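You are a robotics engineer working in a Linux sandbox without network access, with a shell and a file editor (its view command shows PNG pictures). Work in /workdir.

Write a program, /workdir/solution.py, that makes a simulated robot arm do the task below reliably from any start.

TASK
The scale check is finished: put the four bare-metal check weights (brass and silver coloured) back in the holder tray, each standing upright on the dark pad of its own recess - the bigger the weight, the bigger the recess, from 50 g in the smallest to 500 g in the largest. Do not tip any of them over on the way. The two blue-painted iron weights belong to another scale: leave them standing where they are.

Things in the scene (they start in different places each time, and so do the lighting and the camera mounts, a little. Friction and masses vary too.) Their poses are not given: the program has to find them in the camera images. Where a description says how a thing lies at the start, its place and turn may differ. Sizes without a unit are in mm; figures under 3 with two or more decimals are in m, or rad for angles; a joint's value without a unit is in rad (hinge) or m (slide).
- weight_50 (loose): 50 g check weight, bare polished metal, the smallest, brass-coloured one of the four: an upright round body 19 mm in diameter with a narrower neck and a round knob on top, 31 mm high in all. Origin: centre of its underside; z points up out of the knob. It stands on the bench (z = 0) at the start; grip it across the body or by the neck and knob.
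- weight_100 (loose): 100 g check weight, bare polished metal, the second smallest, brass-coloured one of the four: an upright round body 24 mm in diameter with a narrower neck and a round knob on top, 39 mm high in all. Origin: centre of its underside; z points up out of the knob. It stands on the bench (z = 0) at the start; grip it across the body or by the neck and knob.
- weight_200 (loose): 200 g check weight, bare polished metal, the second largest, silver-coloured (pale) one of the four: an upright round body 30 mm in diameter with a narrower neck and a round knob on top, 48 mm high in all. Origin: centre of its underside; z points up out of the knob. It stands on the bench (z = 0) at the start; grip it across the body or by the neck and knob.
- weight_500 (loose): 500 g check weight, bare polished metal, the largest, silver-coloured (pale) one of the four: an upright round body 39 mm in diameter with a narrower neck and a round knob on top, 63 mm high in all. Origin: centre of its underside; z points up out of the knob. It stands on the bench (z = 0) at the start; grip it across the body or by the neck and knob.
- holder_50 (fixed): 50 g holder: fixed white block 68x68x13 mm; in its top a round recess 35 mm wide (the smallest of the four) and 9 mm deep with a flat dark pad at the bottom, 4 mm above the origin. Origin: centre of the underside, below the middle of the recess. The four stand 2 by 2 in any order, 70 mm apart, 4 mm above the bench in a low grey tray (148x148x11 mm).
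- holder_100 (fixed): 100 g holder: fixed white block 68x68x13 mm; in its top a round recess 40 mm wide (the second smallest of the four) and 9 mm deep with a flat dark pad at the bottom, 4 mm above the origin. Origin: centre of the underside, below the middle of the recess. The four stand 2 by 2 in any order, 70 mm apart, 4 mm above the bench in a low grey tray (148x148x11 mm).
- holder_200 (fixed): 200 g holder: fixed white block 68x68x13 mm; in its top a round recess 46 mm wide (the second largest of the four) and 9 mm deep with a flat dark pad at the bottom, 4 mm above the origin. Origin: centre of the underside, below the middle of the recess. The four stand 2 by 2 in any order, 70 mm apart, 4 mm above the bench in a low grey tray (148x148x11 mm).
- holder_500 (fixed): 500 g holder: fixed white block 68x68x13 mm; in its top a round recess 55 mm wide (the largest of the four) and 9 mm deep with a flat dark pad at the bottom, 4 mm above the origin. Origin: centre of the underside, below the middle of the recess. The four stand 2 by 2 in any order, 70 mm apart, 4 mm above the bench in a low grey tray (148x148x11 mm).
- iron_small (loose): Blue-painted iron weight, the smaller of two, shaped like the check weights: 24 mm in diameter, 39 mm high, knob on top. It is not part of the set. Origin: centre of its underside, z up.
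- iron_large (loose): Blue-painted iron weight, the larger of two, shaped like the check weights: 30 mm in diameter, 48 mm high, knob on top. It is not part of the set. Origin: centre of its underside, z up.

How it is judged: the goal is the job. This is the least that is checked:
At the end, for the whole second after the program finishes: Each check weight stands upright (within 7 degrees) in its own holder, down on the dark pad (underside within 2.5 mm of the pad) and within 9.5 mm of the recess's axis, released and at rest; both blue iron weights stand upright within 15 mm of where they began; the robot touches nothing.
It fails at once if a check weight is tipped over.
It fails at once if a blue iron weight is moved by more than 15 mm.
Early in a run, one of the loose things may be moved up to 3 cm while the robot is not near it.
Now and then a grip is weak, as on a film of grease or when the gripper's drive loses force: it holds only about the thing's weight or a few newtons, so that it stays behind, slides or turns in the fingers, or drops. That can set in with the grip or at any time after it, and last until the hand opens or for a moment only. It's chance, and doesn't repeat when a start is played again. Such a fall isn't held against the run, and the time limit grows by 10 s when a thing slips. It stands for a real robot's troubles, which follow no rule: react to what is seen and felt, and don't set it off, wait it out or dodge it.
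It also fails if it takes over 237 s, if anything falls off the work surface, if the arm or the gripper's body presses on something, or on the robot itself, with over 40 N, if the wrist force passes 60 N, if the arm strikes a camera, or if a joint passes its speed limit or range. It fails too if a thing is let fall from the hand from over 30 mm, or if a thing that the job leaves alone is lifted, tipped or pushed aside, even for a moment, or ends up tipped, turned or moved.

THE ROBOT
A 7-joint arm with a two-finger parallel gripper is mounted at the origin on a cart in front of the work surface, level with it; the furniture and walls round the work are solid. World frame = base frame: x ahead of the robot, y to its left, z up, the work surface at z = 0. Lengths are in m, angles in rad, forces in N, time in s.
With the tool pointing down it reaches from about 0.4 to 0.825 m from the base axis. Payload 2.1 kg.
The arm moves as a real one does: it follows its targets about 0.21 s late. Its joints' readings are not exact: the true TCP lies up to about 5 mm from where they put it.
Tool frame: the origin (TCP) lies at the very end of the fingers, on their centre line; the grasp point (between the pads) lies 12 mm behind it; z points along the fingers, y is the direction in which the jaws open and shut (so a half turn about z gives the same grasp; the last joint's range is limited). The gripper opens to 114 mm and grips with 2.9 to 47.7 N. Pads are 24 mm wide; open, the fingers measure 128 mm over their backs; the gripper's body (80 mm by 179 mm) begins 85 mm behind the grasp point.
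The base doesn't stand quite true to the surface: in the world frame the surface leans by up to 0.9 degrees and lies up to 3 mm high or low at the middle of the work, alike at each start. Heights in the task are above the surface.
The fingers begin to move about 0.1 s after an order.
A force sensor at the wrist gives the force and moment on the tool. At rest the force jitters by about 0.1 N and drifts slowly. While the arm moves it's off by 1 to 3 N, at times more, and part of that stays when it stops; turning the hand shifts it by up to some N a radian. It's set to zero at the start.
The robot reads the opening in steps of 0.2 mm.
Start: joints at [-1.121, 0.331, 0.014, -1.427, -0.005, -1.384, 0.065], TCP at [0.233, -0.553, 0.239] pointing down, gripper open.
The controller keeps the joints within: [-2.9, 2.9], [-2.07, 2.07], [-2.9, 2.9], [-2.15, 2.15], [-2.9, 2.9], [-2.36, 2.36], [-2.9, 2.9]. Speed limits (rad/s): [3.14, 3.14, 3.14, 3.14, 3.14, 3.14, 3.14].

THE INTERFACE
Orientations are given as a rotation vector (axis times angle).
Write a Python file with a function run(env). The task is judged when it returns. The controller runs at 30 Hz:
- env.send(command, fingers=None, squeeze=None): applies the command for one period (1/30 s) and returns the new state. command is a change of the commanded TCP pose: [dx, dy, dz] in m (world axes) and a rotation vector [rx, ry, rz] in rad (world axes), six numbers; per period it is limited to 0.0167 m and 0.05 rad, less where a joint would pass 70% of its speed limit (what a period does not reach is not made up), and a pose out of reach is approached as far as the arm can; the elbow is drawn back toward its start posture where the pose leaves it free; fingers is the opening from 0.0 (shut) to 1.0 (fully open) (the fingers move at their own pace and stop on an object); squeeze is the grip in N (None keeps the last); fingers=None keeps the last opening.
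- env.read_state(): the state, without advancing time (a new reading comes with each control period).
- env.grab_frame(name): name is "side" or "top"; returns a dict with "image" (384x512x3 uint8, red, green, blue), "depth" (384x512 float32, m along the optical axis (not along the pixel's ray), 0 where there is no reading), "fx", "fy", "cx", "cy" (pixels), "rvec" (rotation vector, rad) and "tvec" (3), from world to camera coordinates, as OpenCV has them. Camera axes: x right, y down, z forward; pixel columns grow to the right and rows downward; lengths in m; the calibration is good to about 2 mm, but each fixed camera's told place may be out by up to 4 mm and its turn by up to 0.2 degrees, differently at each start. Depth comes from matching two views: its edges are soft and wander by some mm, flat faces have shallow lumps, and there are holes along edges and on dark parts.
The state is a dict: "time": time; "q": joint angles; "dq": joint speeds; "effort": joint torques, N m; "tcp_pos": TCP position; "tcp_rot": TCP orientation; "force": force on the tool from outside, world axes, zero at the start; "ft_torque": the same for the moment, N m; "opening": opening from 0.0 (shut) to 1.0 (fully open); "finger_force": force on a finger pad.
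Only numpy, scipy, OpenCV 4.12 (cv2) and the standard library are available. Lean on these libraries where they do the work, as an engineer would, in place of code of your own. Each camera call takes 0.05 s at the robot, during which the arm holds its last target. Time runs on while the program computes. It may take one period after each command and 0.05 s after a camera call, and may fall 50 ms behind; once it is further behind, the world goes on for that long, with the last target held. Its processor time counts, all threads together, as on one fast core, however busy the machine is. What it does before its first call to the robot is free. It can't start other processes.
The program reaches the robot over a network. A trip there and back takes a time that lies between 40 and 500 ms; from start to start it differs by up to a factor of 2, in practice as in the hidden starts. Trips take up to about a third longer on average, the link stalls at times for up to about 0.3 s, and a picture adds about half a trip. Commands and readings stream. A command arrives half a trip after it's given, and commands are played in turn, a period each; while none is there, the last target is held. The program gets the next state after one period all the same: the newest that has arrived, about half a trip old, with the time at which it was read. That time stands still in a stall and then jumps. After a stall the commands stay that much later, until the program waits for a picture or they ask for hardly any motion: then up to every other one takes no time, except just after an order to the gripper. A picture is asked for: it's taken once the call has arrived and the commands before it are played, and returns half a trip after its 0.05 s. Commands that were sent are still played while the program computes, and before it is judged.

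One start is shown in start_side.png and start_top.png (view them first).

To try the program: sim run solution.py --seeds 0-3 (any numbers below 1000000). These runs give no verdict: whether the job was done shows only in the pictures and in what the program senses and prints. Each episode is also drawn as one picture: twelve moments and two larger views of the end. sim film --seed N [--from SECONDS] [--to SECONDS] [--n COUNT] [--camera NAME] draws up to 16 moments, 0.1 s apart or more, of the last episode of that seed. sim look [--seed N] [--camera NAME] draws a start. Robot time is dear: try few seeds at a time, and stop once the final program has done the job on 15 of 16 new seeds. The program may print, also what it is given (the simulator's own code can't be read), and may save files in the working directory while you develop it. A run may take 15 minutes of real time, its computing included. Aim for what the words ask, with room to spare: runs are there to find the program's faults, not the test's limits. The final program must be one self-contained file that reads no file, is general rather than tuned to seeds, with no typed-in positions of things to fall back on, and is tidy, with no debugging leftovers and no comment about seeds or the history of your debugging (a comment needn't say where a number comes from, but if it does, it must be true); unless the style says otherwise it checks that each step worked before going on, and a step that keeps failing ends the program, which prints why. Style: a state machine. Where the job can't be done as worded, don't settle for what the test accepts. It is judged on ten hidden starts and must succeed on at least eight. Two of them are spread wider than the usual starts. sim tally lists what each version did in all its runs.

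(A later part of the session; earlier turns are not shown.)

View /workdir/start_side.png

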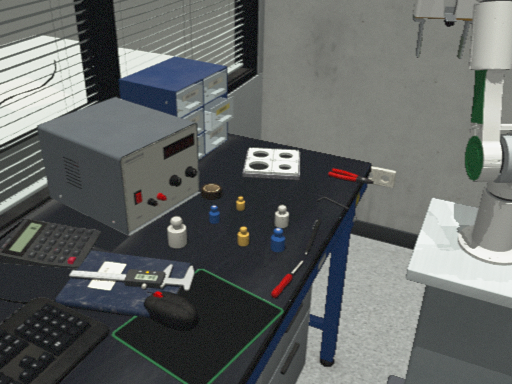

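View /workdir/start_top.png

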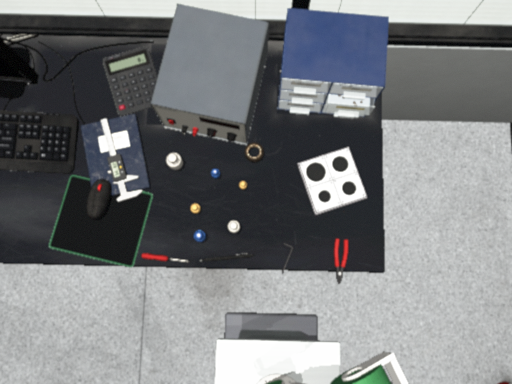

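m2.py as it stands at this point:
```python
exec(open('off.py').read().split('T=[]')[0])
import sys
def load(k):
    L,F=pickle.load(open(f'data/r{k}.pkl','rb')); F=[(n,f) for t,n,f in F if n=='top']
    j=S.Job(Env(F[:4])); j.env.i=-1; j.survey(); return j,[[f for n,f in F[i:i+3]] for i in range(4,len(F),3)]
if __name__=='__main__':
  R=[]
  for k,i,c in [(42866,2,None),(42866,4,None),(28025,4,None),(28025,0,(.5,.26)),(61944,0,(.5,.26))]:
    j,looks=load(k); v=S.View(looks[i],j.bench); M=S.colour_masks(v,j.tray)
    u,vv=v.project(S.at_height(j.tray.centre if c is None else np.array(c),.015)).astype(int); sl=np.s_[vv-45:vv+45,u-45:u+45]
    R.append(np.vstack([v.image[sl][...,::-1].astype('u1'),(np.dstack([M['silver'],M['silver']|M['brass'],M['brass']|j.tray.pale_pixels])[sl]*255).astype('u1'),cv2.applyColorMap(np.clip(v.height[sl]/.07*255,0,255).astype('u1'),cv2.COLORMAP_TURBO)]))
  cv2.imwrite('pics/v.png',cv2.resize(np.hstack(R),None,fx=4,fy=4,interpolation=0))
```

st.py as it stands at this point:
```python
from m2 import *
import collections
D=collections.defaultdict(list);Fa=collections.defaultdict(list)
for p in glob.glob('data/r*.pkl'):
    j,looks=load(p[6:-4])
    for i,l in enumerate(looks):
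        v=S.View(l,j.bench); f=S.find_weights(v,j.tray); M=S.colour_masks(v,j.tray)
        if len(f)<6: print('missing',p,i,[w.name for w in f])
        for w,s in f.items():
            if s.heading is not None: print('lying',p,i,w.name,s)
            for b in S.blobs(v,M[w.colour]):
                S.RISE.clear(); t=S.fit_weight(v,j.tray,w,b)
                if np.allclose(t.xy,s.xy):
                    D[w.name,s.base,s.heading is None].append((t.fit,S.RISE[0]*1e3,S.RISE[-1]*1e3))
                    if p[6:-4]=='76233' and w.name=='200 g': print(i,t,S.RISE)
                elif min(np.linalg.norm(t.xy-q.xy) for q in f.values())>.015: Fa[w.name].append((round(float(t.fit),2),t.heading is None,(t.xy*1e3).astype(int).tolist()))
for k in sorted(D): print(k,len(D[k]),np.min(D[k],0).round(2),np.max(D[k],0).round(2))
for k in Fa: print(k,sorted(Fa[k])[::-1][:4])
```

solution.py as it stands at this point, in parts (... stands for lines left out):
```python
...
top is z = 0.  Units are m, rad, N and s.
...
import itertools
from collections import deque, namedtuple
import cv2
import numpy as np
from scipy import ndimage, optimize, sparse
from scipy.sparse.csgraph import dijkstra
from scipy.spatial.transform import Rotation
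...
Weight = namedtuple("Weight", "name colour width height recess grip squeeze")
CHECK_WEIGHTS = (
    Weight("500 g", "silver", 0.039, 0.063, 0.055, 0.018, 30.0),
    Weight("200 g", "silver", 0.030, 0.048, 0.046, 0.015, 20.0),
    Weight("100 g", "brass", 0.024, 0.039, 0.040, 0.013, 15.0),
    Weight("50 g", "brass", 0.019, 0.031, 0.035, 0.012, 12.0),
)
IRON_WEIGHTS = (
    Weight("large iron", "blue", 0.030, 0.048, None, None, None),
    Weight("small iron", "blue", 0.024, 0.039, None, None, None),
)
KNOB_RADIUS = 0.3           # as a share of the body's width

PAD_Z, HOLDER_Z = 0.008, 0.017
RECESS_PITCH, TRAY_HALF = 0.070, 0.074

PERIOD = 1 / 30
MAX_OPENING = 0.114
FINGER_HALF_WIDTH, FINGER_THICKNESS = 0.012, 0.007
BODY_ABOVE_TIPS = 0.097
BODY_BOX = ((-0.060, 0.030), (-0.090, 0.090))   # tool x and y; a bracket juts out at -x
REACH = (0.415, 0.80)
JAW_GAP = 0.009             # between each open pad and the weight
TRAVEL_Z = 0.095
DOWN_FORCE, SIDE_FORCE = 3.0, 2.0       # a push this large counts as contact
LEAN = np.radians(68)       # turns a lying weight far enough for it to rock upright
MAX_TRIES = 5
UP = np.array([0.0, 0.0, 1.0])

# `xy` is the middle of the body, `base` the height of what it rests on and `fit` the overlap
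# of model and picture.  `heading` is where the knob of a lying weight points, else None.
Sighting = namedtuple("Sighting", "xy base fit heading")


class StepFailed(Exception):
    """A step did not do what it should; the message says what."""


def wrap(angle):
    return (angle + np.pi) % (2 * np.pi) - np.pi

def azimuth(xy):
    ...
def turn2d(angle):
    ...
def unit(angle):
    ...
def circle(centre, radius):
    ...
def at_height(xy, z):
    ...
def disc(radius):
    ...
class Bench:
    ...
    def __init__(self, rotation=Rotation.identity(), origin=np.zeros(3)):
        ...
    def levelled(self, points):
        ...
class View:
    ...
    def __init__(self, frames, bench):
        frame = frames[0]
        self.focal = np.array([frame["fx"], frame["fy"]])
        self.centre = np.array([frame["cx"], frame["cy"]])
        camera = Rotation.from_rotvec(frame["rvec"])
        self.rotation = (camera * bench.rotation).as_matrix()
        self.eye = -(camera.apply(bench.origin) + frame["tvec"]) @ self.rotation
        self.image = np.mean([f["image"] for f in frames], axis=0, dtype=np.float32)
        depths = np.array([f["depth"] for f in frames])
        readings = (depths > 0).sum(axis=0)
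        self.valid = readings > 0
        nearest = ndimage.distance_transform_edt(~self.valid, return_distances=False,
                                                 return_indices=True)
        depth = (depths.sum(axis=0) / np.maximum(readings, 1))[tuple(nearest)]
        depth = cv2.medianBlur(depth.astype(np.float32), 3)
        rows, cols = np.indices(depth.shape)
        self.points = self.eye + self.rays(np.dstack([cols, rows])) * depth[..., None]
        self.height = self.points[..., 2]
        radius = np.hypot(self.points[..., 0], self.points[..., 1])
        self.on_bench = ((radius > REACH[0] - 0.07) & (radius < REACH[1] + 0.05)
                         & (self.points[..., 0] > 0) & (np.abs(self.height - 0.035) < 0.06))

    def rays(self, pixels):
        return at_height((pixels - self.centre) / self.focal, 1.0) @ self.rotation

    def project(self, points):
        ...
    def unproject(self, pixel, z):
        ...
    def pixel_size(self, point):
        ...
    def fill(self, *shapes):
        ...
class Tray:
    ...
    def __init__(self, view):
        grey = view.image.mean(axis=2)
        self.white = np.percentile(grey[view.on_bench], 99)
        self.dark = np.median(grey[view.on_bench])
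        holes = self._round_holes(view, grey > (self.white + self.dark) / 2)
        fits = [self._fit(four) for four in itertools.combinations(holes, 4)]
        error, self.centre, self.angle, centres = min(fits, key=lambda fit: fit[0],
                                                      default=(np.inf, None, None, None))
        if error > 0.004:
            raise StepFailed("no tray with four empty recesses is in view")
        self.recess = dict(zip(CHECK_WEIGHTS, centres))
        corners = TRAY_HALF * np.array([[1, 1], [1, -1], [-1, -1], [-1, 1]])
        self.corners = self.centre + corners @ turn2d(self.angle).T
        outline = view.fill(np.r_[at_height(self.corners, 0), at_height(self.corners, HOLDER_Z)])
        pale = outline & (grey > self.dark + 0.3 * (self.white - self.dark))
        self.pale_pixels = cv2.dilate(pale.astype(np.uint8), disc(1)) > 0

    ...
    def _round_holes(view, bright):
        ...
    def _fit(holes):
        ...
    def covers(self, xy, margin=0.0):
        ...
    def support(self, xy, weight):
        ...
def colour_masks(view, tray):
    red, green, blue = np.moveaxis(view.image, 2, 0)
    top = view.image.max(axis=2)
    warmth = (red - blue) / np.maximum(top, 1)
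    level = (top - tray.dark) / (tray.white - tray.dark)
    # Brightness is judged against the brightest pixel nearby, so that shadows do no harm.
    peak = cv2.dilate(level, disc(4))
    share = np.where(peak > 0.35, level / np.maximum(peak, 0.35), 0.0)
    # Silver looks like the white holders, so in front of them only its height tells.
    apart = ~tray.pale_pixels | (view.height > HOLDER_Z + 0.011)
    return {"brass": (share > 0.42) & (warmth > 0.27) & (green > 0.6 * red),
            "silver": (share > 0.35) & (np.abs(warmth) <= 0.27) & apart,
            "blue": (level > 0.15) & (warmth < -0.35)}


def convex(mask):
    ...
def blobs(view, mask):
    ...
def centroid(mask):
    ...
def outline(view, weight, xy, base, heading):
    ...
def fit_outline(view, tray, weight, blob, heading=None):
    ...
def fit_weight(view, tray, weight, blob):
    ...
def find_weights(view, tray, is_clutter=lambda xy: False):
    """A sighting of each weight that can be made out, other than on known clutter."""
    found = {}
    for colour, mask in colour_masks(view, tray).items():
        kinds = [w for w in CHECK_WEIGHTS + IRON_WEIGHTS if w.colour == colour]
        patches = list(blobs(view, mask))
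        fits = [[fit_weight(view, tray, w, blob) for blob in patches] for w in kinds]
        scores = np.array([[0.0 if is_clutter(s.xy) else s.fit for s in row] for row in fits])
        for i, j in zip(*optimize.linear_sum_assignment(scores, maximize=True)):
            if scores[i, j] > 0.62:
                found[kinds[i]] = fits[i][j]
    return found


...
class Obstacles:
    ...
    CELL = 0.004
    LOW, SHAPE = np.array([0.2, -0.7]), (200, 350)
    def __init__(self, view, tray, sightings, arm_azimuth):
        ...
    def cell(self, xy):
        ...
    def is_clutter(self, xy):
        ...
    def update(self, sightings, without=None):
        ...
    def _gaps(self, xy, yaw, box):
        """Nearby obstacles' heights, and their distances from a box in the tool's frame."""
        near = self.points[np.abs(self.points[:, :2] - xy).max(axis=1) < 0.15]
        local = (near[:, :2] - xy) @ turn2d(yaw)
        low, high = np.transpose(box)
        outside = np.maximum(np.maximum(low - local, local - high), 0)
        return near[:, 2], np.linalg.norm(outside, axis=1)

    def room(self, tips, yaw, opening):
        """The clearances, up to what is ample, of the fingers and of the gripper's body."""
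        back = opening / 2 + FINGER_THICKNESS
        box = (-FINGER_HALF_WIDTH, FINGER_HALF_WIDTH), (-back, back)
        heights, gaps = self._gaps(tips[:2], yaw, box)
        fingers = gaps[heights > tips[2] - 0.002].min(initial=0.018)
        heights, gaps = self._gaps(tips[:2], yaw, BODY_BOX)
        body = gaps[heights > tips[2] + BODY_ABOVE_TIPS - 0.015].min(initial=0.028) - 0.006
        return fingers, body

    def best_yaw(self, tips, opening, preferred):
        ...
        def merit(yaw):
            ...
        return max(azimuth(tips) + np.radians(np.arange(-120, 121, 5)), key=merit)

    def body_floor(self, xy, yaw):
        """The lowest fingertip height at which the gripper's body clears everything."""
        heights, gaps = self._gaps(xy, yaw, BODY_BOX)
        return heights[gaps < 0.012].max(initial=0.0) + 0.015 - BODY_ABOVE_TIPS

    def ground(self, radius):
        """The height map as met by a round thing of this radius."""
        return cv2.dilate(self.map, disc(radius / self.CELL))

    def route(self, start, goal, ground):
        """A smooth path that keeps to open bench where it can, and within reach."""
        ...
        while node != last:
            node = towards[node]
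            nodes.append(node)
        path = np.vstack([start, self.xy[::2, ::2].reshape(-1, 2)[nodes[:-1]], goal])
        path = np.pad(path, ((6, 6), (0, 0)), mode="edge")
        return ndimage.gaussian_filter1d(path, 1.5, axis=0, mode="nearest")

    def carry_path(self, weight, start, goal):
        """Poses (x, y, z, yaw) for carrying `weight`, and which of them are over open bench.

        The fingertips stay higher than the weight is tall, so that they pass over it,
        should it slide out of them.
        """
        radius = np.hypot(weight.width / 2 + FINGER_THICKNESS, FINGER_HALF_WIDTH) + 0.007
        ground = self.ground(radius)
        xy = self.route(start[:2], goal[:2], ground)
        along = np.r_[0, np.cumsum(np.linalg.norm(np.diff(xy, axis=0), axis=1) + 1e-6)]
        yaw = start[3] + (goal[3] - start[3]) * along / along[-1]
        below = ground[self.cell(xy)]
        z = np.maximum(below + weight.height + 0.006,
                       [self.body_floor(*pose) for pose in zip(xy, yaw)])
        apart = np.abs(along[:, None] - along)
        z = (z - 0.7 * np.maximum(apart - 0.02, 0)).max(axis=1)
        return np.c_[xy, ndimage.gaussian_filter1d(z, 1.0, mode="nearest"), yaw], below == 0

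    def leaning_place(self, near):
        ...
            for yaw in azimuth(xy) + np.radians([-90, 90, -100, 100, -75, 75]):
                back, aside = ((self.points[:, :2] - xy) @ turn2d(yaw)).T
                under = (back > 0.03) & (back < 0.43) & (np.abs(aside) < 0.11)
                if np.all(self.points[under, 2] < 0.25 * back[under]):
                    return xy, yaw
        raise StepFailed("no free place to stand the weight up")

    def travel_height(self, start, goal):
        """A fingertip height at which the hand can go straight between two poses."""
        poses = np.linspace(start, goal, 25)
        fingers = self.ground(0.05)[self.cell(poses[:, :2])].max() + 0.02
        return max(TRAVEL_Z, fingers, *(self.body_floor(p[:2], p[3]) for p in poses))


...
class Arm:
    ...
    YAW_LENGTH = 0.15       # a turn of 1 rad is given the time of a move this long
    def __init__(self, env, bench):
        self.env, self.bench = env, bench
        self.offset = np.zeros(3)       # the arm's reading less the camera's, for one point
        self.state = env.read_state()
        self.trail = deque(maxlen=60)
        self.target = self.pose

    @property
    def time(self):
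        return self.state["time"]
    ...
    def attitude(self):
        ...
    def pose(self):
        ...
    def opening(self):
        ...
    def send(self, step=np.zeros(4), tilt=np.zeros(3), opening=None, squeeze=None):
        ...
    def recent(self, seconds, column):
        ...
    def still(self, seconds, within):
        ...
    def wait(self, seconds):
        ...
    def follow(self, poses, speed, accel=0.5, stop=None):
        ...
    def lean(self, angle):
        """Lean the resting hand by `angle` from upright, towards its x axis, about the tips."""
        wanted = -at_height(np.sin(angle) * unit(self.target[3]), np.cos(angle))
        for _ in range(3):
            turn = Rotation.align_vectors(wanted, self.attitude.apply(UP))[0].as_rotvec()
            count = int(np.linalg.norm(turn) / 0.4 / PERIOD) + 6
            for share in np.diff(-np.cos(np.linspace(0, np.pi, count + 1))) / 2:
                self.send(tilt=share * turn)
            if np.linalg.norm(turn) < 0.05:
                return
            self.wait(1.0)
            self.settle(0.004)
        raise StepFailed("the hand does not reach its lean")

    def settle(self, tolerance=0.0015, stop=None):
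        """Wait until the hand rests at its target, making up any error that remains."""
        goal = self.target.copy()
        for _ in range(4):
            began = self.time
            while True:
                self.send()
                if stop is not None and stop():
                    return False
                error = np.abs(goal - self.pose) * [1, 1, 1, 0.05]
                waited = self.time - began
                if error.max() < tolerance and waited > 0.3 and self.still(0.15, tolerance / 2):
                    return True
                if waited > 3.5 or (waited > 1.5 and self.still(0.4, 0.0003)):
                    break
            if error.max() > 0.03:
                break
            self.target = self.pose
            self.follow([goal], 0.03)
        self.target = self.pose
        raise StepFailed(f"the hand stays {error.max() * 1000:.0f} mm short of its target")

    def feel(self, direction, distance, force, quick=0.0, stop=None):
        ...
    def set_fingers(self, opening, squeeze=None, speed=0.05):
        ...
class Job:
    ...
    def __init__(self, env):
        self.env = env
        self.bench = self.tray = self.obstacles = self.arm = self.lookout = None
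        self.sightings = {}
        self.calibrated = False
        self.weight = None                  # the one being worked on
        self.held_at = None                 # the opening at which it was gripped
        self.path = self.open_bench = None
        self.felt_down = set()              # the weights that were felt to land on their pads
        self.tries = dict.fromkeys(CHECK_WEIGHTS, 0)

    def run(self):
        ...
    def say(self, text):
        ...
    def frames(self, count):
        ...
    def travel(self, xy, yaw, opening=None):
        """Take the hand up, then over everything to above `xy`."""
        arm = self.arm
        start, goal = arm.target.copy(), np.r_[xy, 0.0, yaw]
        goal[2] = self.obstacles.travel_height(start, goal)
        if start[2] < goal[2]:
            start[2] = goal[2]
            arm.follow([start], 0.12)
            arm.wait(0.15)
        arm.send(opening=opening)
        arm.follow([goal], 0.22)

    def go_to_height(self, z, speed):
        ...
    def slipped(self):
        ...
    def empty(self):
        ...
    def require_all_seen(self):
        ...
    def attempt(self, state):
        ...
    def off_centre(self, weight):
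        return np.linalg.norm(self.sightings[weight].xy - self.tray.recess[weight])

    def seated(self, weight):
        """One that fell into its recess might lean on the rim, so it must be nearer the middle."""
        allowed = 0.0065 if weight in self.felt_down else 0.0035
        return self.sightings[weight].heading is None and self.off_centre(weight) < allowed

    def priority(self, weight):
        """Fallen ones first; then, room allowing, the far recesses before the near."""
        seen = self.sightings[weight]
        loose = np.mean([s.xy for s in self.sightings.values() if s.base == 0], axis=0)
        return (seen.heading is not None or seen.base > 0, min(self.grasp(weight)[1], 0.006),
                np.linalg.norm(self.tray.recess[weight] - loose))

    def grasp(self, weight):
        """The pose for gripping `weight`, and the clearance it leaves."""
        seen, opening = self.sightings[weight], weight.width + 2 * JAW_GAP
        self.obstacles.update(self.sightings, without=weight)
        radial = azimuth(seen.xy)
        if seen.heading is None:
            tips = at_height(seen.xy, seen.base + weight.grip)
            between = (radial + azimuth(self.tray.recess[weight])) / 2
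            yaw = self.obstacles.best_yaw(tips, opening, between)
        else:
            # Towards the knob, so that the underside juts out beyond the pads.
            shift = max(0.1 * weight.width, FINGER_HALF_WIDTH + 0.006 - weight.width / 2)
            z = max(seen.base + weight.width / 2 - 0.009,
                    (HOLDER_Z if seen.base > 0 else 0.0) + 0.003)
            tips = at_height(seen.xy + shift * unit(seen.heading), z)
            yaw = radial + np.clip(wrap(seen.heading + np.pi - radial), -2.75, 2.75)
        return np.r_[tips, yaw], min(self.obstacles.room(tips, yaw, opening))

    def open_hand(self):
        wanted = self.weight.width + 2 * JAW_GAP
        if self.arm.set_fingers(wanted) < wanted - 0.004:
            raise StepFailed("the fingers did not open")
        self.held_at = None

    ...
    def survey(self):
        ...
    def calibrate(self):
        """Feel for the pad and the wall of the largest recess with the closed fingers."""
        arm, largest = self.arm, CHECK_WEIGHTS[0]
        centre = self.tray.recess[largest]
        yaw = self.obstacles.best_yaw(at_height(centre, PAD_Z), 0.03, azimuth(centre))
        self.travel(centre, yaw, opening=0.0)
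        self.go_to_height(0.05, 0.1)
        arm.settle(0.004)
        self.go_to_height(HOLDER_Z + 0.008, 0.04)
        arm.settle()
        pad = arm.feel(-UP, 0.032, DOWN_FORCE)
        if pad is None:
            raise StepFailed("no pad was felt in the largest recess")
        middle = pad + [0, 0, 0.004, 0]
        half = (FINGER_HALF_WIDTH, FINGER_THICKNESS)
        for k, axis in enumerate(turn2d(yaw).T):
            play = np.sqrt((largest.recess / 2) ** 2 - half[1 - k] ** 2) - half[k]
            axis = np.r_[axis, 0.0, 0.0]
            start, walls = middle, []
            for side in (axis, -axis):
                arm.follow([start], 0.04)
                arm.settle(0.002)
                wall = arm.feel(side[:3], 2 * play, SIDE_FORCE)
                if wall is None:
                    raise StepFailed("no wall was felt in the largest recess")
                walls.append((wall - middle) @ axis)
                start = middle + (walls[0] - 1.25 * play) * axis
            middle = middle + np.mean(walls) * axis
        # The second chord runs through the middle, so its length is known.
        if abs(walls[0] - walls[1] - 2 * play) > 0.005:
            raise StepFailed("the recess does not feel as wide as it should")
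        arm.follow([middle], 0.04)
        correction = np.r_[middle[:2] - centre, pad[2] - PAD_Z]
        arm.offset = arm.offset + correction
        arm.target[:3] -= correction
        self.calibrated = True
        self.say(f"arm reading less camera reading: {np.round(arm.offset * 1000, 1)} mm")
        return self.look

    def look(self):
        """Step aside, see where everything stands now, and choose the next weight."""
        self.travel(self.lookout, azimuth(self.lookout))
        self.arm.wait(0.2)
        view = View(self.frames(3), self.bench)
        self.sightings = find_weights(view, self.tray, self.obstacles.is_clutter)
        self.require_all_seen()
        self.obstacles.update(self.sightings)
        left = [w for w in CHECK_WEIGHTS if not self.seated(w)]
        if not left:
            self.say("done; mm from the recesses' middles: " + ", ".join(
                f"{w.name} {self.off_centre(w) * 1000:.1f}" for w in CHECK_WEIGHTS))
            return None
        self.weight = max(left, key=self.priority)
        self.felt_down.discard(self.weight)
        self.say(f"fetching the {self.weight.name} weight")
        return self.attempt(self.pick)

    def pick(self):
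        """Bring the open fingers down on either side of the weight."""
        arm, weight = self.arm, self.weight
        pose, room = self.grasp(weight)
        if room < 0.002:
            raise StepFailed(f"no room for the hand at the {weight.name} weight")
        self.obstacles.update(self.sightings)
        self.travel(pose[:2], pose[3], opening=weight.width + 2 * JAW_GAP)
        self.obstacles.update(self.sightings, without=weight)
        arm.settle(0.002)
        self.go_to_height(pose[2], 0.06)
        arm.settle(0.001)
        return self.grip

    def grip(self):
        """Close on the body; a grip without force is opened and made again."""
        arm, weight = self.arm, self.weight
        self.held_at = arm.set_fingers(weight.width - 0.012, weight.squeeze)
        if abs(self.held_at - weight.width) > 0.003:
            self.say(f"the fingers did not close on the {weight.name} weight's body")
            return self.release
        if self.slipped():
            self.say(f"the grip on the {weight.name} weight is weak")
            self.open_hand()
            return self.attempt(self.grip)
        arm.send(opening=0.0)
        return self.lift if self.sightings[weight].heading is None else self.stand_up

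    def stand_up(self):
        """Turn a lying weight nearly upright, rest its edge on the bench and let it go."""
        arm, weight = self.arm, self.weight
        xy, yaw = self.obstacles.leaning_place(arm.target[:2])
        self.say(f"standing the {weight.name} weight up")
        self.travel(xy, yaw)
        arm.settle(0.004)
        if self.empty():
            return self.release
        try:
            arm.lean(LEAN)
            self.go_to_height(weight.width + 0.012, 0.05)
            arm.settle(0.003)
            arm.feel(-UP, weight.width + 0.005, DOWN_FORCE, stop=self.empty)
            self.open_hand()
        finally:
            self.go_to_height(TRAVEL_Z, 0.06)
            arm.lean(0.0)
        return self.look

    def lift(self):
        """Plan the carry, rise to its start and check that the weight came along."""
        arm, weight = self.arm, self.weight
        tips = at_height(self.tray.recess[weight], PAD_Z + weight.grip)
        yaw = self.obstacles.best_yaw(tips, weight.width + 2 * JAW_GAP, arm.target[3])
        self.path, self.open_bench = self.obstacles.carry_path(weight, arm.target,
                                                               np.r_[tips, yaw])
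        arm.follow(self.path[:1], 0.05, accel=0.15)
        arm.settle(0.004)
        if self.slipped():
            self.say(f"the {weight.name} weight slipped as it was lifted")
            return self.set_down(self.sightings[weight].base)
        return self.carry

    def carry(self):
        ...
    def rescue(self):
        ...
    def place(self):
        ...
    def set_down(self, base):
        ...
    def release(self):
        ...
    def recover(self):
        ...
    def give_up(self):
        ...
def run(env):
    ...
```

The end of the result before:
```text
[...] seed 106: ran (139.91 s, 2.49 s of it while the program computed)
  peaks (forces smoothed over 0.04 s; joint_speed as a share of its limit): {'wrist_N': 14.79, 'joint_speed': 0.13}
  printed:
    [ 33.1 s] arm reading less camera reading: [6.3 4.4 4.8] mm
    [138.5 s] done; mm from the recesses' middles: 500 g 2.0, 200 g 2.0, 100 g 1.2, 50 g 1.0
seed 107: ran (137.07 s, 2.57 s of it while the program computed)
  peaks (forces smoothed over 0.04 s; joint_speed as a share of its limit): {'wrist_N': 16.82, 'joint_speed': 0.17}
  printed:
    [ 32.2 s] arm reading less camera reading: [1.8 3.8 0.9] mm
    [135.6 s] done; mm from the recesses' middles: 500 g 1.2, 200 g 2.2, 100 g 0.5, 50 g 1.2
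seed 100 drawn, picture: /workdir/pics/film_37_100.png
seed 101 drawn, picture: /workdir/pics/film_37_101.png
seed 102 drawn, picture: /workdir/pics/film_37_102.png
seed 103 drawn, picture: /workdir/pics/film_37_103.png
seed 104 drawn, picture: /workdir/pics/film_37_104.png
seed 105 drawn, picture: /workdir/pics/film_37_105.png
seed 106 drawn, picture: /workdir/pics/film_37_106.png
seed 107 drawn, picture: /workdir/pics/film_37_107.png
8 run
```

```bash
cd /workdir; cat > short.py <<'E'

Job.calibrate=lambda s:(s.arm.wait(9),s.look)[1]
Job.pick=lambda s:None
MAX_TRIES=2
E
cat solution.py tail.py short.py > devs.py; sim run devs.py --seeds 100; sim run devs.py --seeds 103
```

View /workdir/pics/film_37_103.png

```text
seed 100: ran (25.91 s, 0.77 s of it while the program computed)
  peaks (forces smoothed over 0.04 s; joint_speed as a share of its limit): {'wrist_N': 0.57, 'joint_speed': 0.12}
  printed:
    [ 15.2 s] look failed: not found: small iron
    [ 24.4 s] look failed: not found: large iron, small iron
    [ 24.4 s] giving up: the job is not done
    log 72896
seed 100 drawn, picture: /workdir/pics/film_38_100.png
1 run
seed 103: ran (16.62 s, 0.91 s of it while the program computed)
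  peaks (forces smoothed over 0.04 s; joint_speed as a share of its limit): {'wrist_N': 0.57, 'joint_speed': 0.12}
  printed:
    [ 15.2 s] fetching the 500 g weight
    log 4045
seed 103 drawn, picture: /workdir/pics/film_39_103.png
1 run
```

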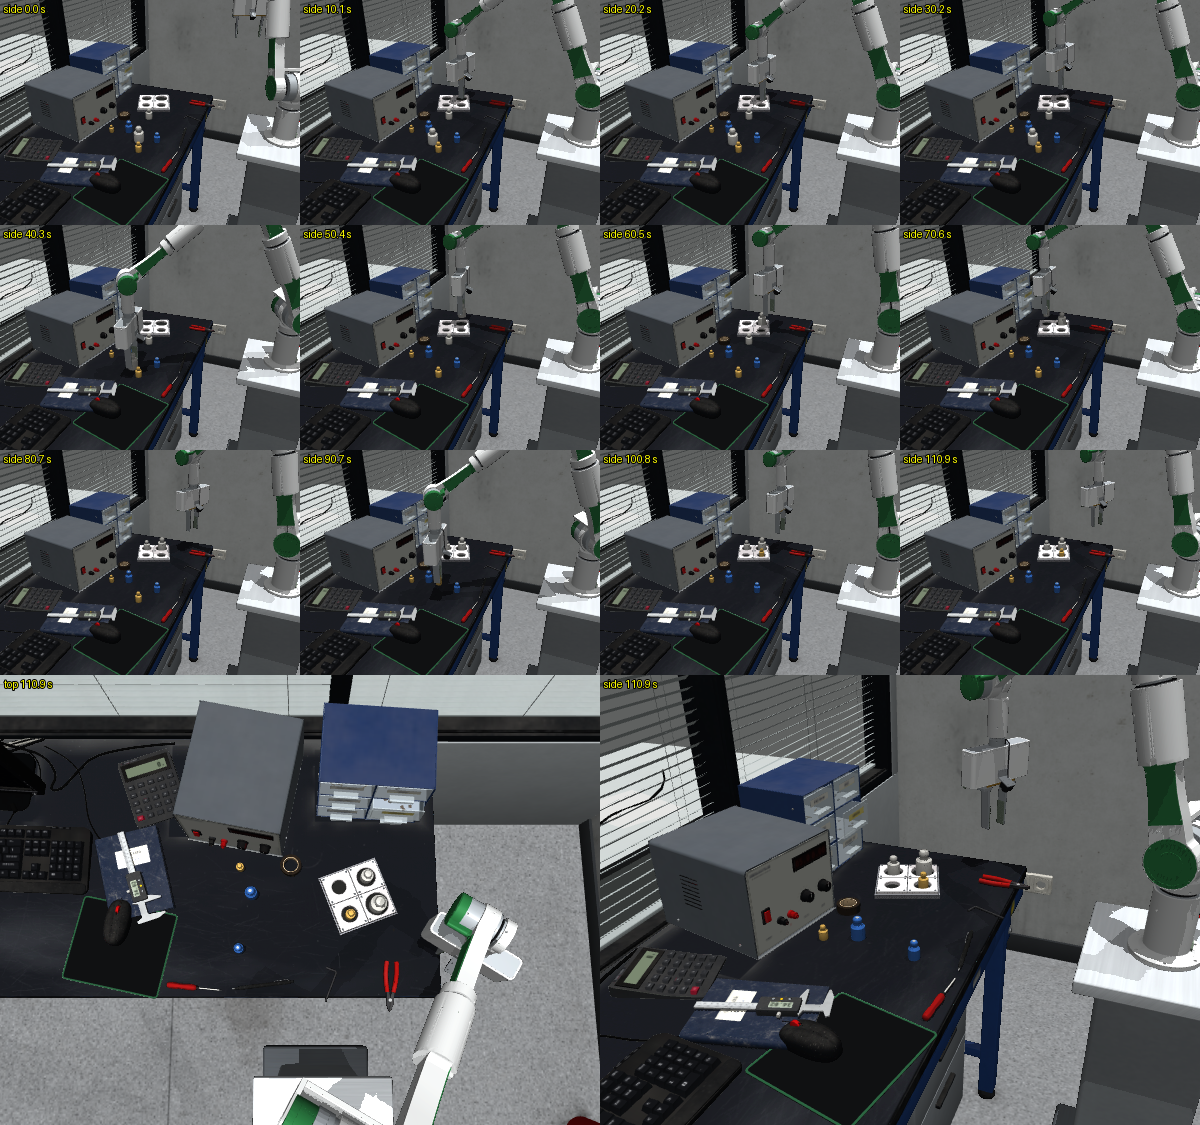

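```bash
cd /workdir; cat > m4.py <<'E'
from m2 import *
np.set_printoptions(linewidth=220,suppress=True)
j,l=load(72896); v=S.View(l[0],j.bench); M=S.colour_masks(v,j.tray); print(j.tray.white,j.tray.dark)
R=[]
for w in S.IRON_WEIGHTS:
    s=j.sightings[w]; u,vv=v.project(S.at_height(s.xy,.015)).astype(int); sl=np.s_[vv-20:vv+20,u-20:u+20]
    print(s, v.image[vv+2,u-7:u+8].astype(int).tolist(),v.height[sl].max())
    R+=[v.image[sl][...,::-1].astype('u1'),(np.dstack([M['blue']]*3)[sl]*255).astype('u1')]
    print([S.fit_weight(v,j.tray,w,b) for b in S.blobs(v,M['blue'])])
cv2.imwrite('pics/v.png',np.vstack([cv2.resize(np.hstack(R),(1024,256),interpolation=0),cv2.resize(v.image[...,::-1].astype('u1'),None,fx=2,fy=2)]))
j,l=load(4045); w=S.CHECK_WEIGHTS[3]; print(j.sightings[w],j.grasp(w)); o=j.obstacles; i,k=o.cell(j.sightings[w].xy)
print((o.map[i+22:i-2:-1,k+24:k-25:-2]*1e3).astype(int))
for y in range(-40,30,5): print(y,np.round(o.room(S.at_height(j.sightings[w].xy,.012),np.radians(y),.037),3))
E
python3 m4.py
```

View /workdir/pics/v.png

```text
253.83333 56.333332
Sighting(xy=array([0.48780082, 0.22757453]), base=0.0, fit=np.float64(0.8699186991869918), heading=None) [[35, 35, 37], [38, 43, 54], [43, 59, 90], [47, 71, 112], [51, 78, 121], [69, 94, 136], [85, 105, 145], [76, 95, 136], [53, 76, 117], [37, 57, 89], [33, 49, 76], [37, 53, 81], [33, 50, 79], [28, 39, 54], [26, 27, 33]] 0.04679017622415316
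[Sighting(xy=array([0.57713323, 0.11397978]), base=0.0, fit=0.0, heading=None), Sighting(xy=array([0.48958152, 0.22963769]), base=0.0, fit=np.float64(0.6260162601626016), heading=None)]
Sighting(xy=array([0.57590861, 0.11335118]), base=0.0, fit=np.float64(0.8441558441558441), heading=None) [[31, 33, 35], [34, 33, 36], [33, 34, 38], [37, 47, 62], [45, 71, 103], [47, 75, 117], [44, 69, 107], [53, 74, 111], [52, 74, 111], [44, 65, 97], [33, 51, 80], [32, 50, 77], [32, 46, 69], [33, 37, 46], [33, 33, 34]] 0.03396743421350279
[Sighting(xy=array([0.57775834, 0.11413262]), base=0.0, fit=np.float64(0.6103896103896104), heading=None), Sighting(xy=array([0.48961321, 0.23001061]), base=0.0, fit=np.float64(0.7252747252747253), heading=None)]
Sighting(xy=array([0.64393528, 0.20659195]), base=0.0, fit=np.float64(0.8679245283018868), heading=None) (array([ 0.64393528,  0.20659195,  0.012     , -0.21314565]), np.float64(-0.003266463781608291))
[[200 201 200 202 201 200 198 200 198 198 197 198 198 198 198 199 198 198 197 198 199 200 201 200 201]
 [200 201 202 201 201 199 199 199 200 197 197 197 199 199 198 199 198 199 198 198 198 200 201 201 202]
 [201 201 201 201 200 200 198 198 199 197 198 198 199 199 198 198 199 198 198 198 198 200 201 201 202]
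 [200 201 201 201 201 199 198 198 199 198 197 198 198 199 198 198 199 198 197 197 198 199 200 201 201]
 [200 200 200 200 200 199 199 199 199 197 198 197 198 198 198 198 199 198 198 199 198 198 200 201 201]
 [198 198 201 199 199 199 198 199 198 197 197 198 198 199 198 198 199 198 199 198 199 198 199 199 200]
 [193 198 200 199 199 199 198 199 198 198 196 197 198 198 198 199 198 199 198 199 199 199 198 199 199]
 [  0 180 191 196 197 197 198 199 199 198 197 197 197 198 199 198 199 198 198 198 199 198 197 198 197]
 [  0   0  13 178 194 196 197 198 200 197 197 197 197 198 198 199 198 198 197 198 198 197 197 197 198]
 [  0   0   0   0  71 189 191 197 199 195 194 196 197 199 198 199 198 198 198 199 198 197 196 197 197]
 [  0   0   0  38  62  57  10  58  87 137 170 186 190 197 198 199 198 198 198 198 198 197 196 197 197]
 [  0   0   0   0  54   0   0  54  71   0   0  63 175 185 194 198 198 199 198 198 198 197 196 196 196]
 [  0   0   0   0   0   0   0  48  65   0   0  29  79 100 179 194 197 198 197 198 197 197 196 196 197]
 [  0   0   0   0   0   0   0   0  51   0   0   0  69  99  99   0 192 192 194 196 194 196 196 197 197]
 [  0   0   0   0   0   0   0   0   0   0   0   0  75  95  96   0   0 172 180 181 180 183 194 196 197]
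 [  0   0   0   0   0   0   0   0   0   0   0   0   0  90   0   0   0   0   0  89  98 169 179 188 194]
 [  0   0   0   0   0   0   0   0   0   0   0   0   0   0   0   0   0   0   0  88  95  90   0   0   0]
 [  0   0   0   0   0   0   0   0   0   0   0   0   0   0   0   0   0   0   0  80  92  78   0   0   0]
 [  0   0   0   0   0   0   0   0   0   0   0   0   0   0   0   0   0   0   0   0   0   0   0   0   0]
 [  0   0   0   0   0   0   0   0   0   0   0   0   0   0   0   0   0   0   0   0   0   0   0   0   0]
 [  0   0   0   0   0   0   0   0   0   0   0   0   0   0   0   0   0   0   0   0   0   0   0   0   0]
 [  0   0   0   0   0   0   0   0   0   0   0   0   0   0   0   0   0   0   0   0   0   0   0   0   0]
 [  0   0   0   0   0   0   0   0   0   0   0   0   0   0   0   0   0   0   0   0   0   0   0   0   0]
 [  0   0   0   0   0   0   0   0   0   0   0   0   0   0   0   0   0   0   0   0   0   0   0   0   0]]
-40 [ 0.012 -0.006]
-35 [ 0.013 -0.006]
-30 [ 0.015 -0.006]
-25 [ 0.016 -0.006]
-20 [ 0.017 -0.006]
-15 [ 0.017 -0.003]
-10 [ 0.017 -0.003]
-5 [ 0.017 -0.006]
0 [ 0.016 -0.006]
5 [ 0.015 -0.006]
10 [ 0.014 -0.006]
15 [ 0.012 -0.006]
20 [ 0.011 -0.006]
25 [ 0.009 -0.006]
```

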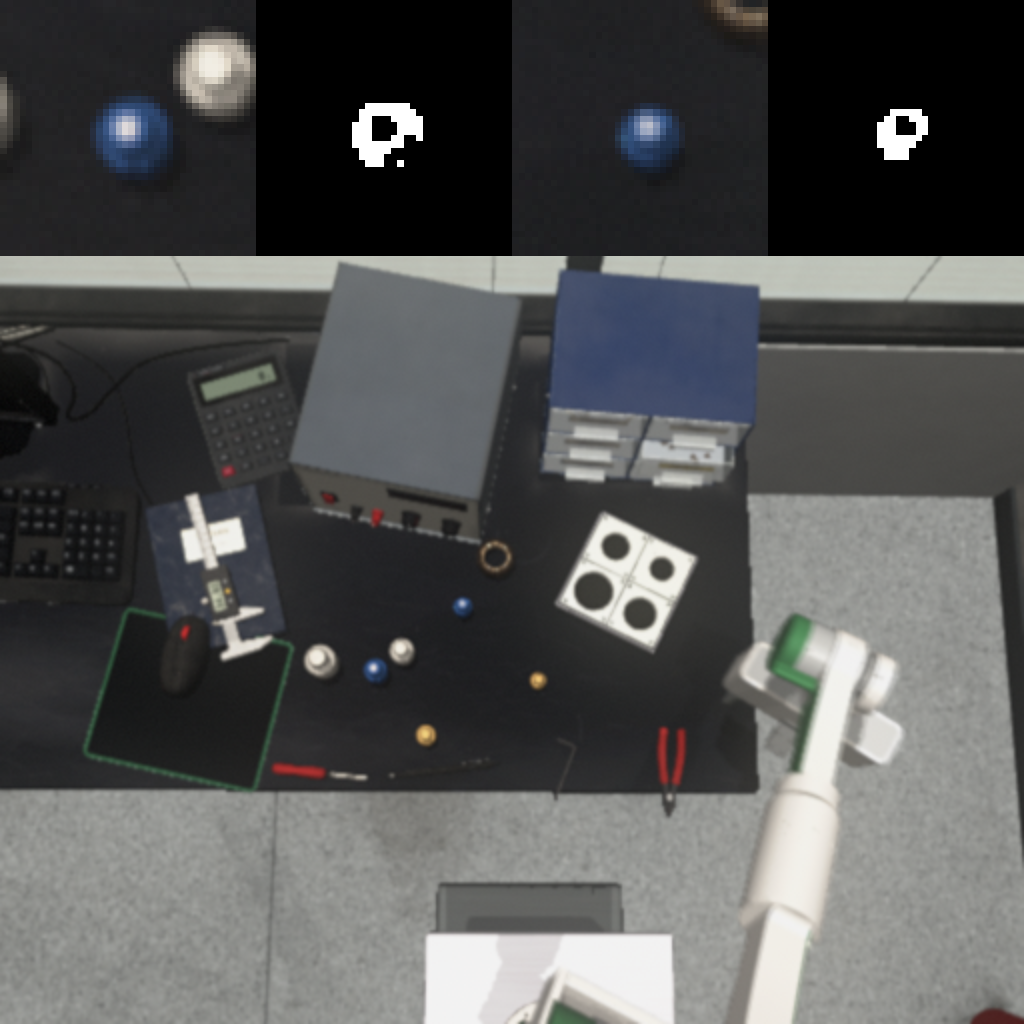

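```bash
cd /workdir; python3 - <<'E'
s=open('solution.py').read()
def rep(a,b):
    global s
    assert s.count(a)==1,a
    s=s.replace(a,b)
def between(a,b,new):
    global s
    i=s.index(a); j=s.index(b,i); s=s[:i]+new+s[j:]
# exposure
rep('''np.abs(self.height - 0.035) < 0.06))
''','''np.abs(self.height - 0.035) < 0.06))
        # The exposure changes from picture to picture: bench and holders give the scale.
        self.grey = self.image.mean(axis=2)
        self.dark, self.white = np.percentile(self.grey[self.on_bench], [40, 99])
''')
between("        grey = view.image.mean(axis=2)","        fits = [self._fit","        holes = self._round_holes(view, view.grey > (view.white + view.dark) / 2)\n")
rep("pale = outline & (grey > self.dark + 0.3 * (self.white - self.dark))","pale = inside & (view.grey > view.dark + 0.3 * (view.white - view.dark))")
rep("        outline = view.fill(np.r_[at_height(self.corners","        inside = view.fill(np.r_[at_height(self.corners")
rep("(top - tray.dark) / (tray.white - tray.dark)","(top - view.dark) / (view.white - view.dark)")
rep('(level > 0.15) & (warmth < -0.35)','(blue - red > 0.13 * view.white) & (warmth < -0.35)')
rep("if scores[i, j] > 0.62:","if scores[i, j] > (0.62 if kinds[i] in CHECK_WEIGHTS else 0.45):")
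# leaning away from tall things
rep("LEAN = np.radians(68)       # turns a lying weight far enough for it to rock upright\n",
"LEAN_BACK = np.radians(-11)     # keeps the gripper's body off something tall close ahead\nLEAN_OVER = np.radians(68)      # turns a lying weight far enough for it to rock upright\n")
rep("arm.lean(LEAN)","arm.lean(LEAN_OVER)")
between("BODY_ABOVE_TIPS =","REACH =",'''BODY_ABOVE_TIPS, BODY_LENGTH = 0.097, 0.10
BODY_X, BODY_Y = (-0.060, 0.030), (-0.090, 0.090)   # in the tool frame; a bracket juts out at -x
''')
between("    def room(self","    def ground(",'''    def _body_gaps(self, xy, yaw, lean):
        shifts = np.tan(lean) * np.array([BODY_ABOVE_TIPS, BODY_ABOVE_TIPS + BODY_LENGTH])
        return self._gaps(xy, yaw, ((BODY_X[0] + shifts.min(), BODY_X[1] + shifts.max()), BODY_Y))

    def room(self, tips, yaw, opening, lean=0.0):
        """The clearances, up to what is ample, of the fingers and of the gripper's body."""
        back = opening / 2 + FINGER_THICKNESS
        box = (-FINGER_HALF_WIDTH, FINGER_HALF_WIDTH), (-back, back)
        heights, gaps = self._gaps(tips[:2], yaw, box)
        fingers = gaps[heights > tips[2] - 0.002].min(initial=0.018)
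        heights, gaps = self._body_gaps(tips[:2], yaw, lean)
        body = gaps[heights > tips[2] + BODY_ABOVE_TIPS - 0.015].min(initial=0.028) - 0.006
        return fingers, body

    def best_yaw(self, tips, opening, preferred, lean=0.0):
        """The roomiest yaw for the hand at `tips`, and of equals the nearest to `preferred`."""
        def merit(yaw):
            room = self.room(tips, yaw, opening, lean)
            return min(room) + 0.2 * sum(room) - 0.002 * abs(yaw - preferred)
        return max(azimuth(tips) + np.radians(np.arange(-120, 121, 5)), key=merit)

    def body_floor(self, xy, yaw, lean):
        """The lowest fingertip height at which the gripper's body clears everything."""
        heights, gaps = self._body_gaps(xy, yaw, lean)
        return heights[gaps < 0.012].max(initial=0.0) + 0.015 - BODY_ABOVE_TIPS

''')
rep("def carry_path(self, weight, start, goal):","def carry_path(self, weight, start, goal, lean):")
rep("self.body_floor(*pose) for","self.body_floor(*pose, lean) for")
rep("def travel_height(self, start, goal):","def travel_height(self, start, goal, lean):")
rep("self.body_floor(p[:2], p[3])","self.body_floor(p[:2], p[3], lean)")
rep("travel_height(start, goal)","travel_height(start, goal, arm.leaning)")
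rep("        self.target = self.pose\n\n    @property\n    def time","        self.target = self.pose\n        self.leaning = 0.0\n\n    @property\n    def time")
rep("        wanted = -at_height(np.sin","        self.leaning = angle\n        wanted = -at_height(np.sin")
rep('''Sighting = namedtuple("Sighting", "xy base fit heading")
''','''Sighting = namedtuple("Sighting", "xy base fit heading")
# The hand's poses at the weight and at its recess, its lean, and the least clearance at either.
Plan = namedtuple("Plan", "pick place lean room")
''')
between("    def grasp(self","    def open_hand",'''    def choose_plan(self, weight):
        """The hand stays upright unless it is cramped and leaning back gives it more room."""
        self.obstacles.update(self.sightings, without=weight)
        if self.sightings[weight].heading is not None:
            return self.plan_lying(weight)
        upright = self.plan_standing(weight, 0.0)
        if upright.room > 0.008:
            return upright
        leaning = self.plan_standing(weight, LEAN_BACK)
        return leaning if leaning.room > upright.room + 0.002 else upright

    def plan_standing(self, weight, lean):
        seen, opening = self.sightings[weight], weight.width + 2 * JAW_GAP
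        recess = self.tray.recess[weight]
        yaw, poses, rooms = (azimuth(seen.xy) + azimuth(recess)) / 2, [], []
        for xy, base in ((seen.xy, seen.base), (recess, PAD_Z)):
            tips = at_height(xy, base + weight.grip)
            yaw = self.obstacles.best_yaw(tips, opening, yaw, lean)
            poses.append(np.r_[tips, yaw])
            rooms += self.obstacles.room(tips, yaw, opening, lean)
        return Plan(*poses, lean, min(rooms))

    def plan_lying(self, weight):
        """Grip towards the knob, so that the underside juts out beyond the pads."""
        seen, opening = self.sightings[weight], weight.width + 2 * JAW_GAP
        shift = max(0.1 * weight.width, FINGER_HALF_WIDTH + 0.006 - weight.width / 2)
        floor = HOLDER_Z if seen.base > 0 else 0.0
        z = max(seen.base + weight.width / 2 - 0.009, floor + 0.003)
        tips = at_height(seen.xy + shift * unit(seen.heading), z)
        radial = azimuth(seen.xy)
        yaw = radial + np.clip(wrap(seen.heading + np.pi - radial), -2.75, 2.75)
        return Plan(np.r_[tips, yaw], None, 0.0, min(self.obstacles.room(tips, yaw, opening)))

''')
between("    def priority(self","    def choose_plan",'''    def priority(self, weight, plan):
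        """Fallen ones first; then, room allowing, the far recesses before the near."""
        seen = self.sightings[weight]
        loose = np.mean([s.xy for s in self.sightings.values() if s.base == 0], axis=0)
        return (seen.heading is not None or seen.base > 0, min(plan.room, 0.006),
                np.linalg.norm(self.tray.recess[weight] - loose))

''')
rep('''        self.weight = max(left, key=self.priority)
''','''        plans = {w: self.choose_plan(w) for w in left}
        self.weight, self.plan = max(plans.items(), key=lambda item: self.priority(*item))
''')
rep("        self.weight = None                  # the one being worked on","        self.weight = self.plan = None      # the one being worked on, and how")
rep('''        self.arm.wait(0.2)
        view''','''        self.arm.wait(0.2)
        if self.arm.leaning:
            self.arm.lean(0.0)
        view''')
rep('''        arm, weight = self.arm, self.weight
        pose, room = self.grasp(weight)
        if room < 0.002:
            raise StepFailed(f"no room for the hand at the {weight.name} weight")
''','''        arm, weight, pose = self.arm, self.weight, self.plan.pick
        if self.plan.room < 0.001:
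            raise StepFailed(f"no room for the hand at the {weight.name} weight or its recess")
''')
rep('''        arm.settle(0.002)
        self.go_to_height(pose[2], 0.06)''','''        arm.settle(0.002)
        if self.plan.lean:
            arm.lean(self.plan.lean)
        self.go_to_height(pose[2], 0.06)''')
between("        tips = at_height(self.tray.recess[weight], PAD_Z + weight.grip)\n        yaw = self.obstacles.best_yaw(tips, weight","        arm.follow(self.path[:1]",'''        self.path, self.open_bench = self.obstacles.carry_path(weight, arm.target,
                                                               self.plan.place, arm.leaning)
''')
open('solution.py','w').write(s)
E
awk 'length>100' solution.py
cat > st.py <<'E'
from m2 import *
import collections
D=collections.defaultdict(list);Fa=collections.defaultdict(list)
for p in glob.glob('data/r*.pkl'):
    j,looks=load(p[6:-4])
    for w,s in j.sightings.items(): D[w.name,-1,True].append(s.fit)
    for i,l in enumerate(looks):
        v=S.View(l,j.bench); f=S.find_weights(v,j.tray,j.obstacles.is_clutter); M=S.colour_masks(v,j.tray)
        if len(f)<6: print('missing',p,i,[w.name for w in f])
        for w,s in f.items():
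            D[w.name,s.base,s.heading is None].append(s.fit)
            for b in S.blobs(v,M[w.colour]):
                t=S.fit_weight(v,j.tray,w,b)
                if min(np.linalg.norm(t.xy-q.xy) for q in f.values())>.015: Fa[w.name].append((round(float(t.fit),2),t.heading is None,bool(j.obstacles.is_clutter(t.xy))))
        if i==0:
            j.sightings=f; P=[j.choose_plan(w) for w in S.CHECK_WEIGHTS]; print(p,[(round(q.lean,2),round(q.room*1e3)) for q in P])
for k in sorted(D): print(k,len(D[k]),np.min(D[k],0).round(2),np.max(D[k],0).round(2))
for k in Fa: print(k,sorted(Fa[k])[::-1][:3])
# exposure / colour stress on recorded looks
bad=0;n=0
for p in glob.glob('data/r*.pkl'):
    j,looks=load(p[6:-4])
    for l in (looks[0],looks[-1]):
        ref=S.find_weights(S.View(l,j.bench),j.tray,j.obstacles.is_clutter)
        for g in ([.6,.6,.6],[1.3,1.3,1.3],[1.08,1,.9],[.9,1,1.1]):
            l2=[dict(f,image=np.clip(f['image']*np.array(g),0,255).astype('u1')) for f in l]
            f=S.find_weights(S.View(l2,j.bench),j.tray,j.obstacles.is_clutter); n+=1
            b=[w.name for w in ref if w not in f or np.linalg.norm(f[w].xy-ref[w].xy)>.003]
            if b: bad+=1; print(p,g,b)
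print(bad,n)
E
python3 st.py
```

```text
data/r76248.pkl [(0.0, 18), (0.0, 18), (0.0, 18), (0.0, 18)]
data/r959.pkl [(0.0, 18), (0.0, 18), (0.0, 18), (0.0, 7)]
data/r43170.pkl [(0.0, 18), (0.0, 18), (0.0, 18), (0.0, 6)]
data/r42866.pkl [(0.0, 18), (0.0, 18), (0.0, 11), (0.0, 18)]
data/r28025.pkl [(0.0, 18), (0.0, 18), (0.0, 18), (0.0, 18)]
data/r13424.pkl [(0.0, 18), (0.0, 18), (0.0, 18), (0.0, 18)]
data/r29158.pkl [(0.0, 18), (0.0, 18), (0.0, 18), (0.0, 18)]
data/r29694.pkl [(0.0, 18), (0.0, 18), (0.0, 18), (0.0, 18)]
data/r44573.pkl [(0.0, 18), (0.0, 18), (0.0, 18), (0.0, 18)]
data/r38073.pkl [(0.0, 18), (0.0, 18), (0.0, 18), (0.0, 18)]
data/r33202.pkl [(0.0, 18), (0.0, 18), (0.0, 18), (0.0, 18)]
data/r76233.pkl [(0.0, 18), (0.0, 18), (0.0, 18), (0.0, 18)]
data/r54655.pkl [(0.0, 18), (0.0, 18), (0.0, 18), (0.0, 18)]
data/r63108.pkl [(0.0, 18), (0.0, 18), (0.0, 15), (0.0, 18)]
data/r61944.pkl [(0.0, 18), (0.0, 18), (0.0, 18), (0.0, 9)]
data/r72896.pkl [(0.0, 18), (0.0, 17), (0.0, 18), (0.0, 18)]
data/r4045.pkl [(0.0, 14), (0.0, 18), (0.0, 18), (np.float64(-0.19), 15)]
data/r66786.pkl [(0.0, 18), (0.0, 18), (0.0, 18), (0.0, 18)]
('100 g', -1, True) 18 0.84 1.0
('100 g', 0.0, True) 58 0.82 1.0
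('100 g', 0.008, False) 2 0.84 0.88
('100 g', 0.008, True) 35 0.81 0.91
('200 g', -1, True) 18 0.83 0.94
('200 g', 0.0, False) 1 0.97 0.97
('200 g', 0.0, True) 39 0.84 0.98
('200 g', 0.008, True) 55 0.82 0.98
('50 g', -1, True) 18 0.84 0.98
('50 g', 0.0, False) 2 0.86 0.88
('50 g', 0.0, True) 54 0.81 1.0
('50 g', 0.008, True) 39 0.78 1.0
('500 g', -1, True) 18 0.87 0.94
('500 g', 0.0, False) 1 0.78 0.78
('500 g', 0.0, True) 52 0.85 0.95
('500 g', 0.008, True) 42 0.83 0.96
('large iron', -1, True) 18 0.78 0.94
('large iron', 0.0, True) 95 0.82 0.95
('small iron', -1, True) 18 0.76 0.97
('small iron', 0.0, True) 95 0.84 0.97
100 g [(0.28, False, True), (0.28, False, True), (0.28, False, True)]
50 g [(0.54, True, True), (0.54, True, True), (0.54, True, True)]
500 g [(0.52, True, True), (0.48, True, True), (0.48, True, True)]
200 g [(0.61, True, True), (0.61, True, True), (0.61, True, True)]
data/r959.pkl [1.08, 1, 0.9] ['500 g', '200 g']
data/r959.pkl [1.08, 1, 0.9] ['500 g', '200 g']
data/r29694.pkl [1.08, 1, 0.9] ['500 g', '200 g']
data/r29694.pkl [1.08, 1, 0.9] ['500 g', '200 g']
data/r4045.pkl [1.3, 1.3, 1.3] ['500 g']
data/r4045.pkl [1.08, 1, 0.9] ['500 g']
data/r4045.pkl [0.9, 1, 1.1] ['500 g']
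data/r4045.pkl [1.3, 1.3, 1.3] ['500 g']
data/r4045.pkl [1.08, 1, 0.9] ['500 g']
data/r4045.pkl [0.9, 1, 1.1] ['500 g']
10 144
```

```bash
cd /workdir; cat > m5.py <<'E'
from m2 import *
j,l=load(4045); v=S.View(l[0],j.bench); M=S.colour_masks(v,j.tray); w=S.CHECK_WEIGHTS[0]
s=S.find_weights(v,j.tray)[w]; print(s,j.sightings[w]);u,vv=v.project(S.at_height(s.xy,.015)).astype(int); sl=np.s_[vv-25:vv+25,u-25:u+25]
print(v.height[sl].max())
for b in S.blobs(v,M['silver']):
    if b[sl].any(): print(S.fit_outline(v,j.tray,w,S.convex(b)))
cv2.imwrite('pics/v.png',cv2.resize(np.hstack([v.image[sl][...,::-1].astype('u1'),(np.dstack([M['silver'],M['silver'],~v.valid])[sl]*255).astype('u1'),cv2.applyColorMap(np.clip(v.height[sl]/.07*255,0,255).astype('u1'),cv2.COLORMAP_TURBO)]),None,fx=8,fy=8,interpolation=0))
for p in glob.glob('data/r*.pkl'):
    j,l=load(p[6:-4]); v=S.View(l[0],j.bench); f=S.find_weights(v,j.tray); o=[]
    W=lambda m:np.percentile((v.image[m][:,0]-v.image[m][:,2])/v.image[m].max(1),[10,50,90]).round(2)
    print([W(cv2.erode(S.outline(v,w,f[w].xy,0,None).astype('u1'),S.disc(1))>0) for w in (S.CHECK_WEIGHTS[1],S.CHECK_WEIGHTS[2])],W(v.on_bench&(v.grey<v.dark)),W(j.tray.pale_pixels))
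E
python3 m5.py
```

View /workdir/pics/v.png

```text
Sighting(xy=array([0.52999277, 0.24704621]), base=0.0, fit=np.float64(0.7774193548387097), heading=np.float64(-2.4087132655820653)) Sighting(xy=array([0.51462692, 0.22596381]), base=0.0, fit=np.float64(0.9380952380952381), heading=None)
0.048476956224480894
Sighting(xy=array([0.52491599, 0.2429644 ]), base=0.0, fit=0.0, heading=None)
[array([0.05, 0.08, 0.08]), array([0.48, 0.5 , 0.51])] [-0.14 -0.11 -0.01] [-0.01  0.02  0.06]
[array([0.09, 0.13, 0.13]), array([0.5 , 0.53, 0.53])] [-0.11 -0.08  0.  ] [0.03 0.05 0.12]
[array([0.05, 0.08, 0.08]), array([0.5 , 0.51, 0.51])] [-0.16 -0.12 -0.01] [-0.01  0.03  0.07]
[array([0.01, 0.08, 0.11]), array([0.45, 0.5 , 0.52])] [-0.15 -0.12 -0.07] [-0.01 -0.    0.1 ]
[array([0.05, 0.09, 0.1 ]), array([0.47, 0.51, 0.52])] [-0.14 -0.1   0.  ] [0.01 0.03 0.07]
[array([0.06, 0.1 , 0.1 ]), array([0.5 , 0.51, 0.52])] [-0.11 -0.06  0.04] [0.02 0.04 0.1 ]
[array([0.03, 0.07, 0.08]), array([0.47, 0.51, 0.52])] [-0.19 -0.15 -0.03] [-0.02  0.01  0.03]
[array([0.02, 0.11, 0.15]), array([0.46, 0.51, 0.54])] [-0.16 -0.09 -0.05] [-0.02 -0.01  0.06]
[array([0.01, 0.06, 0.08]), array([0.44, 0.5 , 0.52])] [-0.17 -0.14 -0.06] [-0.02  0.    0.03]
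[array([0.04, 0.07, 0.1 ]), array([0.46, 0.51, 0.52])] [-0.14 -0.11  0.03] [0.   0.02 0.09]
[array([0.04, 0.06, 0.07]), array([0.49, 0.5 , 0.51])] [-0.13 -0.09  0.01] [0.01 0.02 0.07]
[array([0.01, 0.06, 0.09]), array([0.42, 0.48, 0.51])] [-0.13 -0.1   0.01] [0.01 0.02 0.06]
[array([0.02, 0.06, 0.07]), array([0.48, 0.5 , 0.51])] [-0.18 -0.14 -0.06] [-0.01  0.01  0.05]
[array([0.03, 0.06, 0.07]), array([0.48, 0.51, 0.51])] [-0.17 -0.14 -0.03] [-0.02  0.01  0.03]
[array([0.01, 0.05, 0.06]), array([0.45, 0.49, 0.51])] [-0.14 -0.11 -0.01] [-0.04  0.01  0.02]
[array([0.06, 0.11, 0.12]), array([0.48, 0.51, 0.52])] [-0.09 -0.05  0.01] [0.03 0.04 0.07]
[array([0.02, 0.06, 0.06]), array([0.46, 0.51, 0.51])] [-0.18 -0.15 -0.02] [-0.01  0.01  0.04]
[array([0.02, 0.08, 0.09]), array([0.47, 0.51, 0.52])] [-0.17 -0.14 -0.03] [0.01 0.02 0.04]
```

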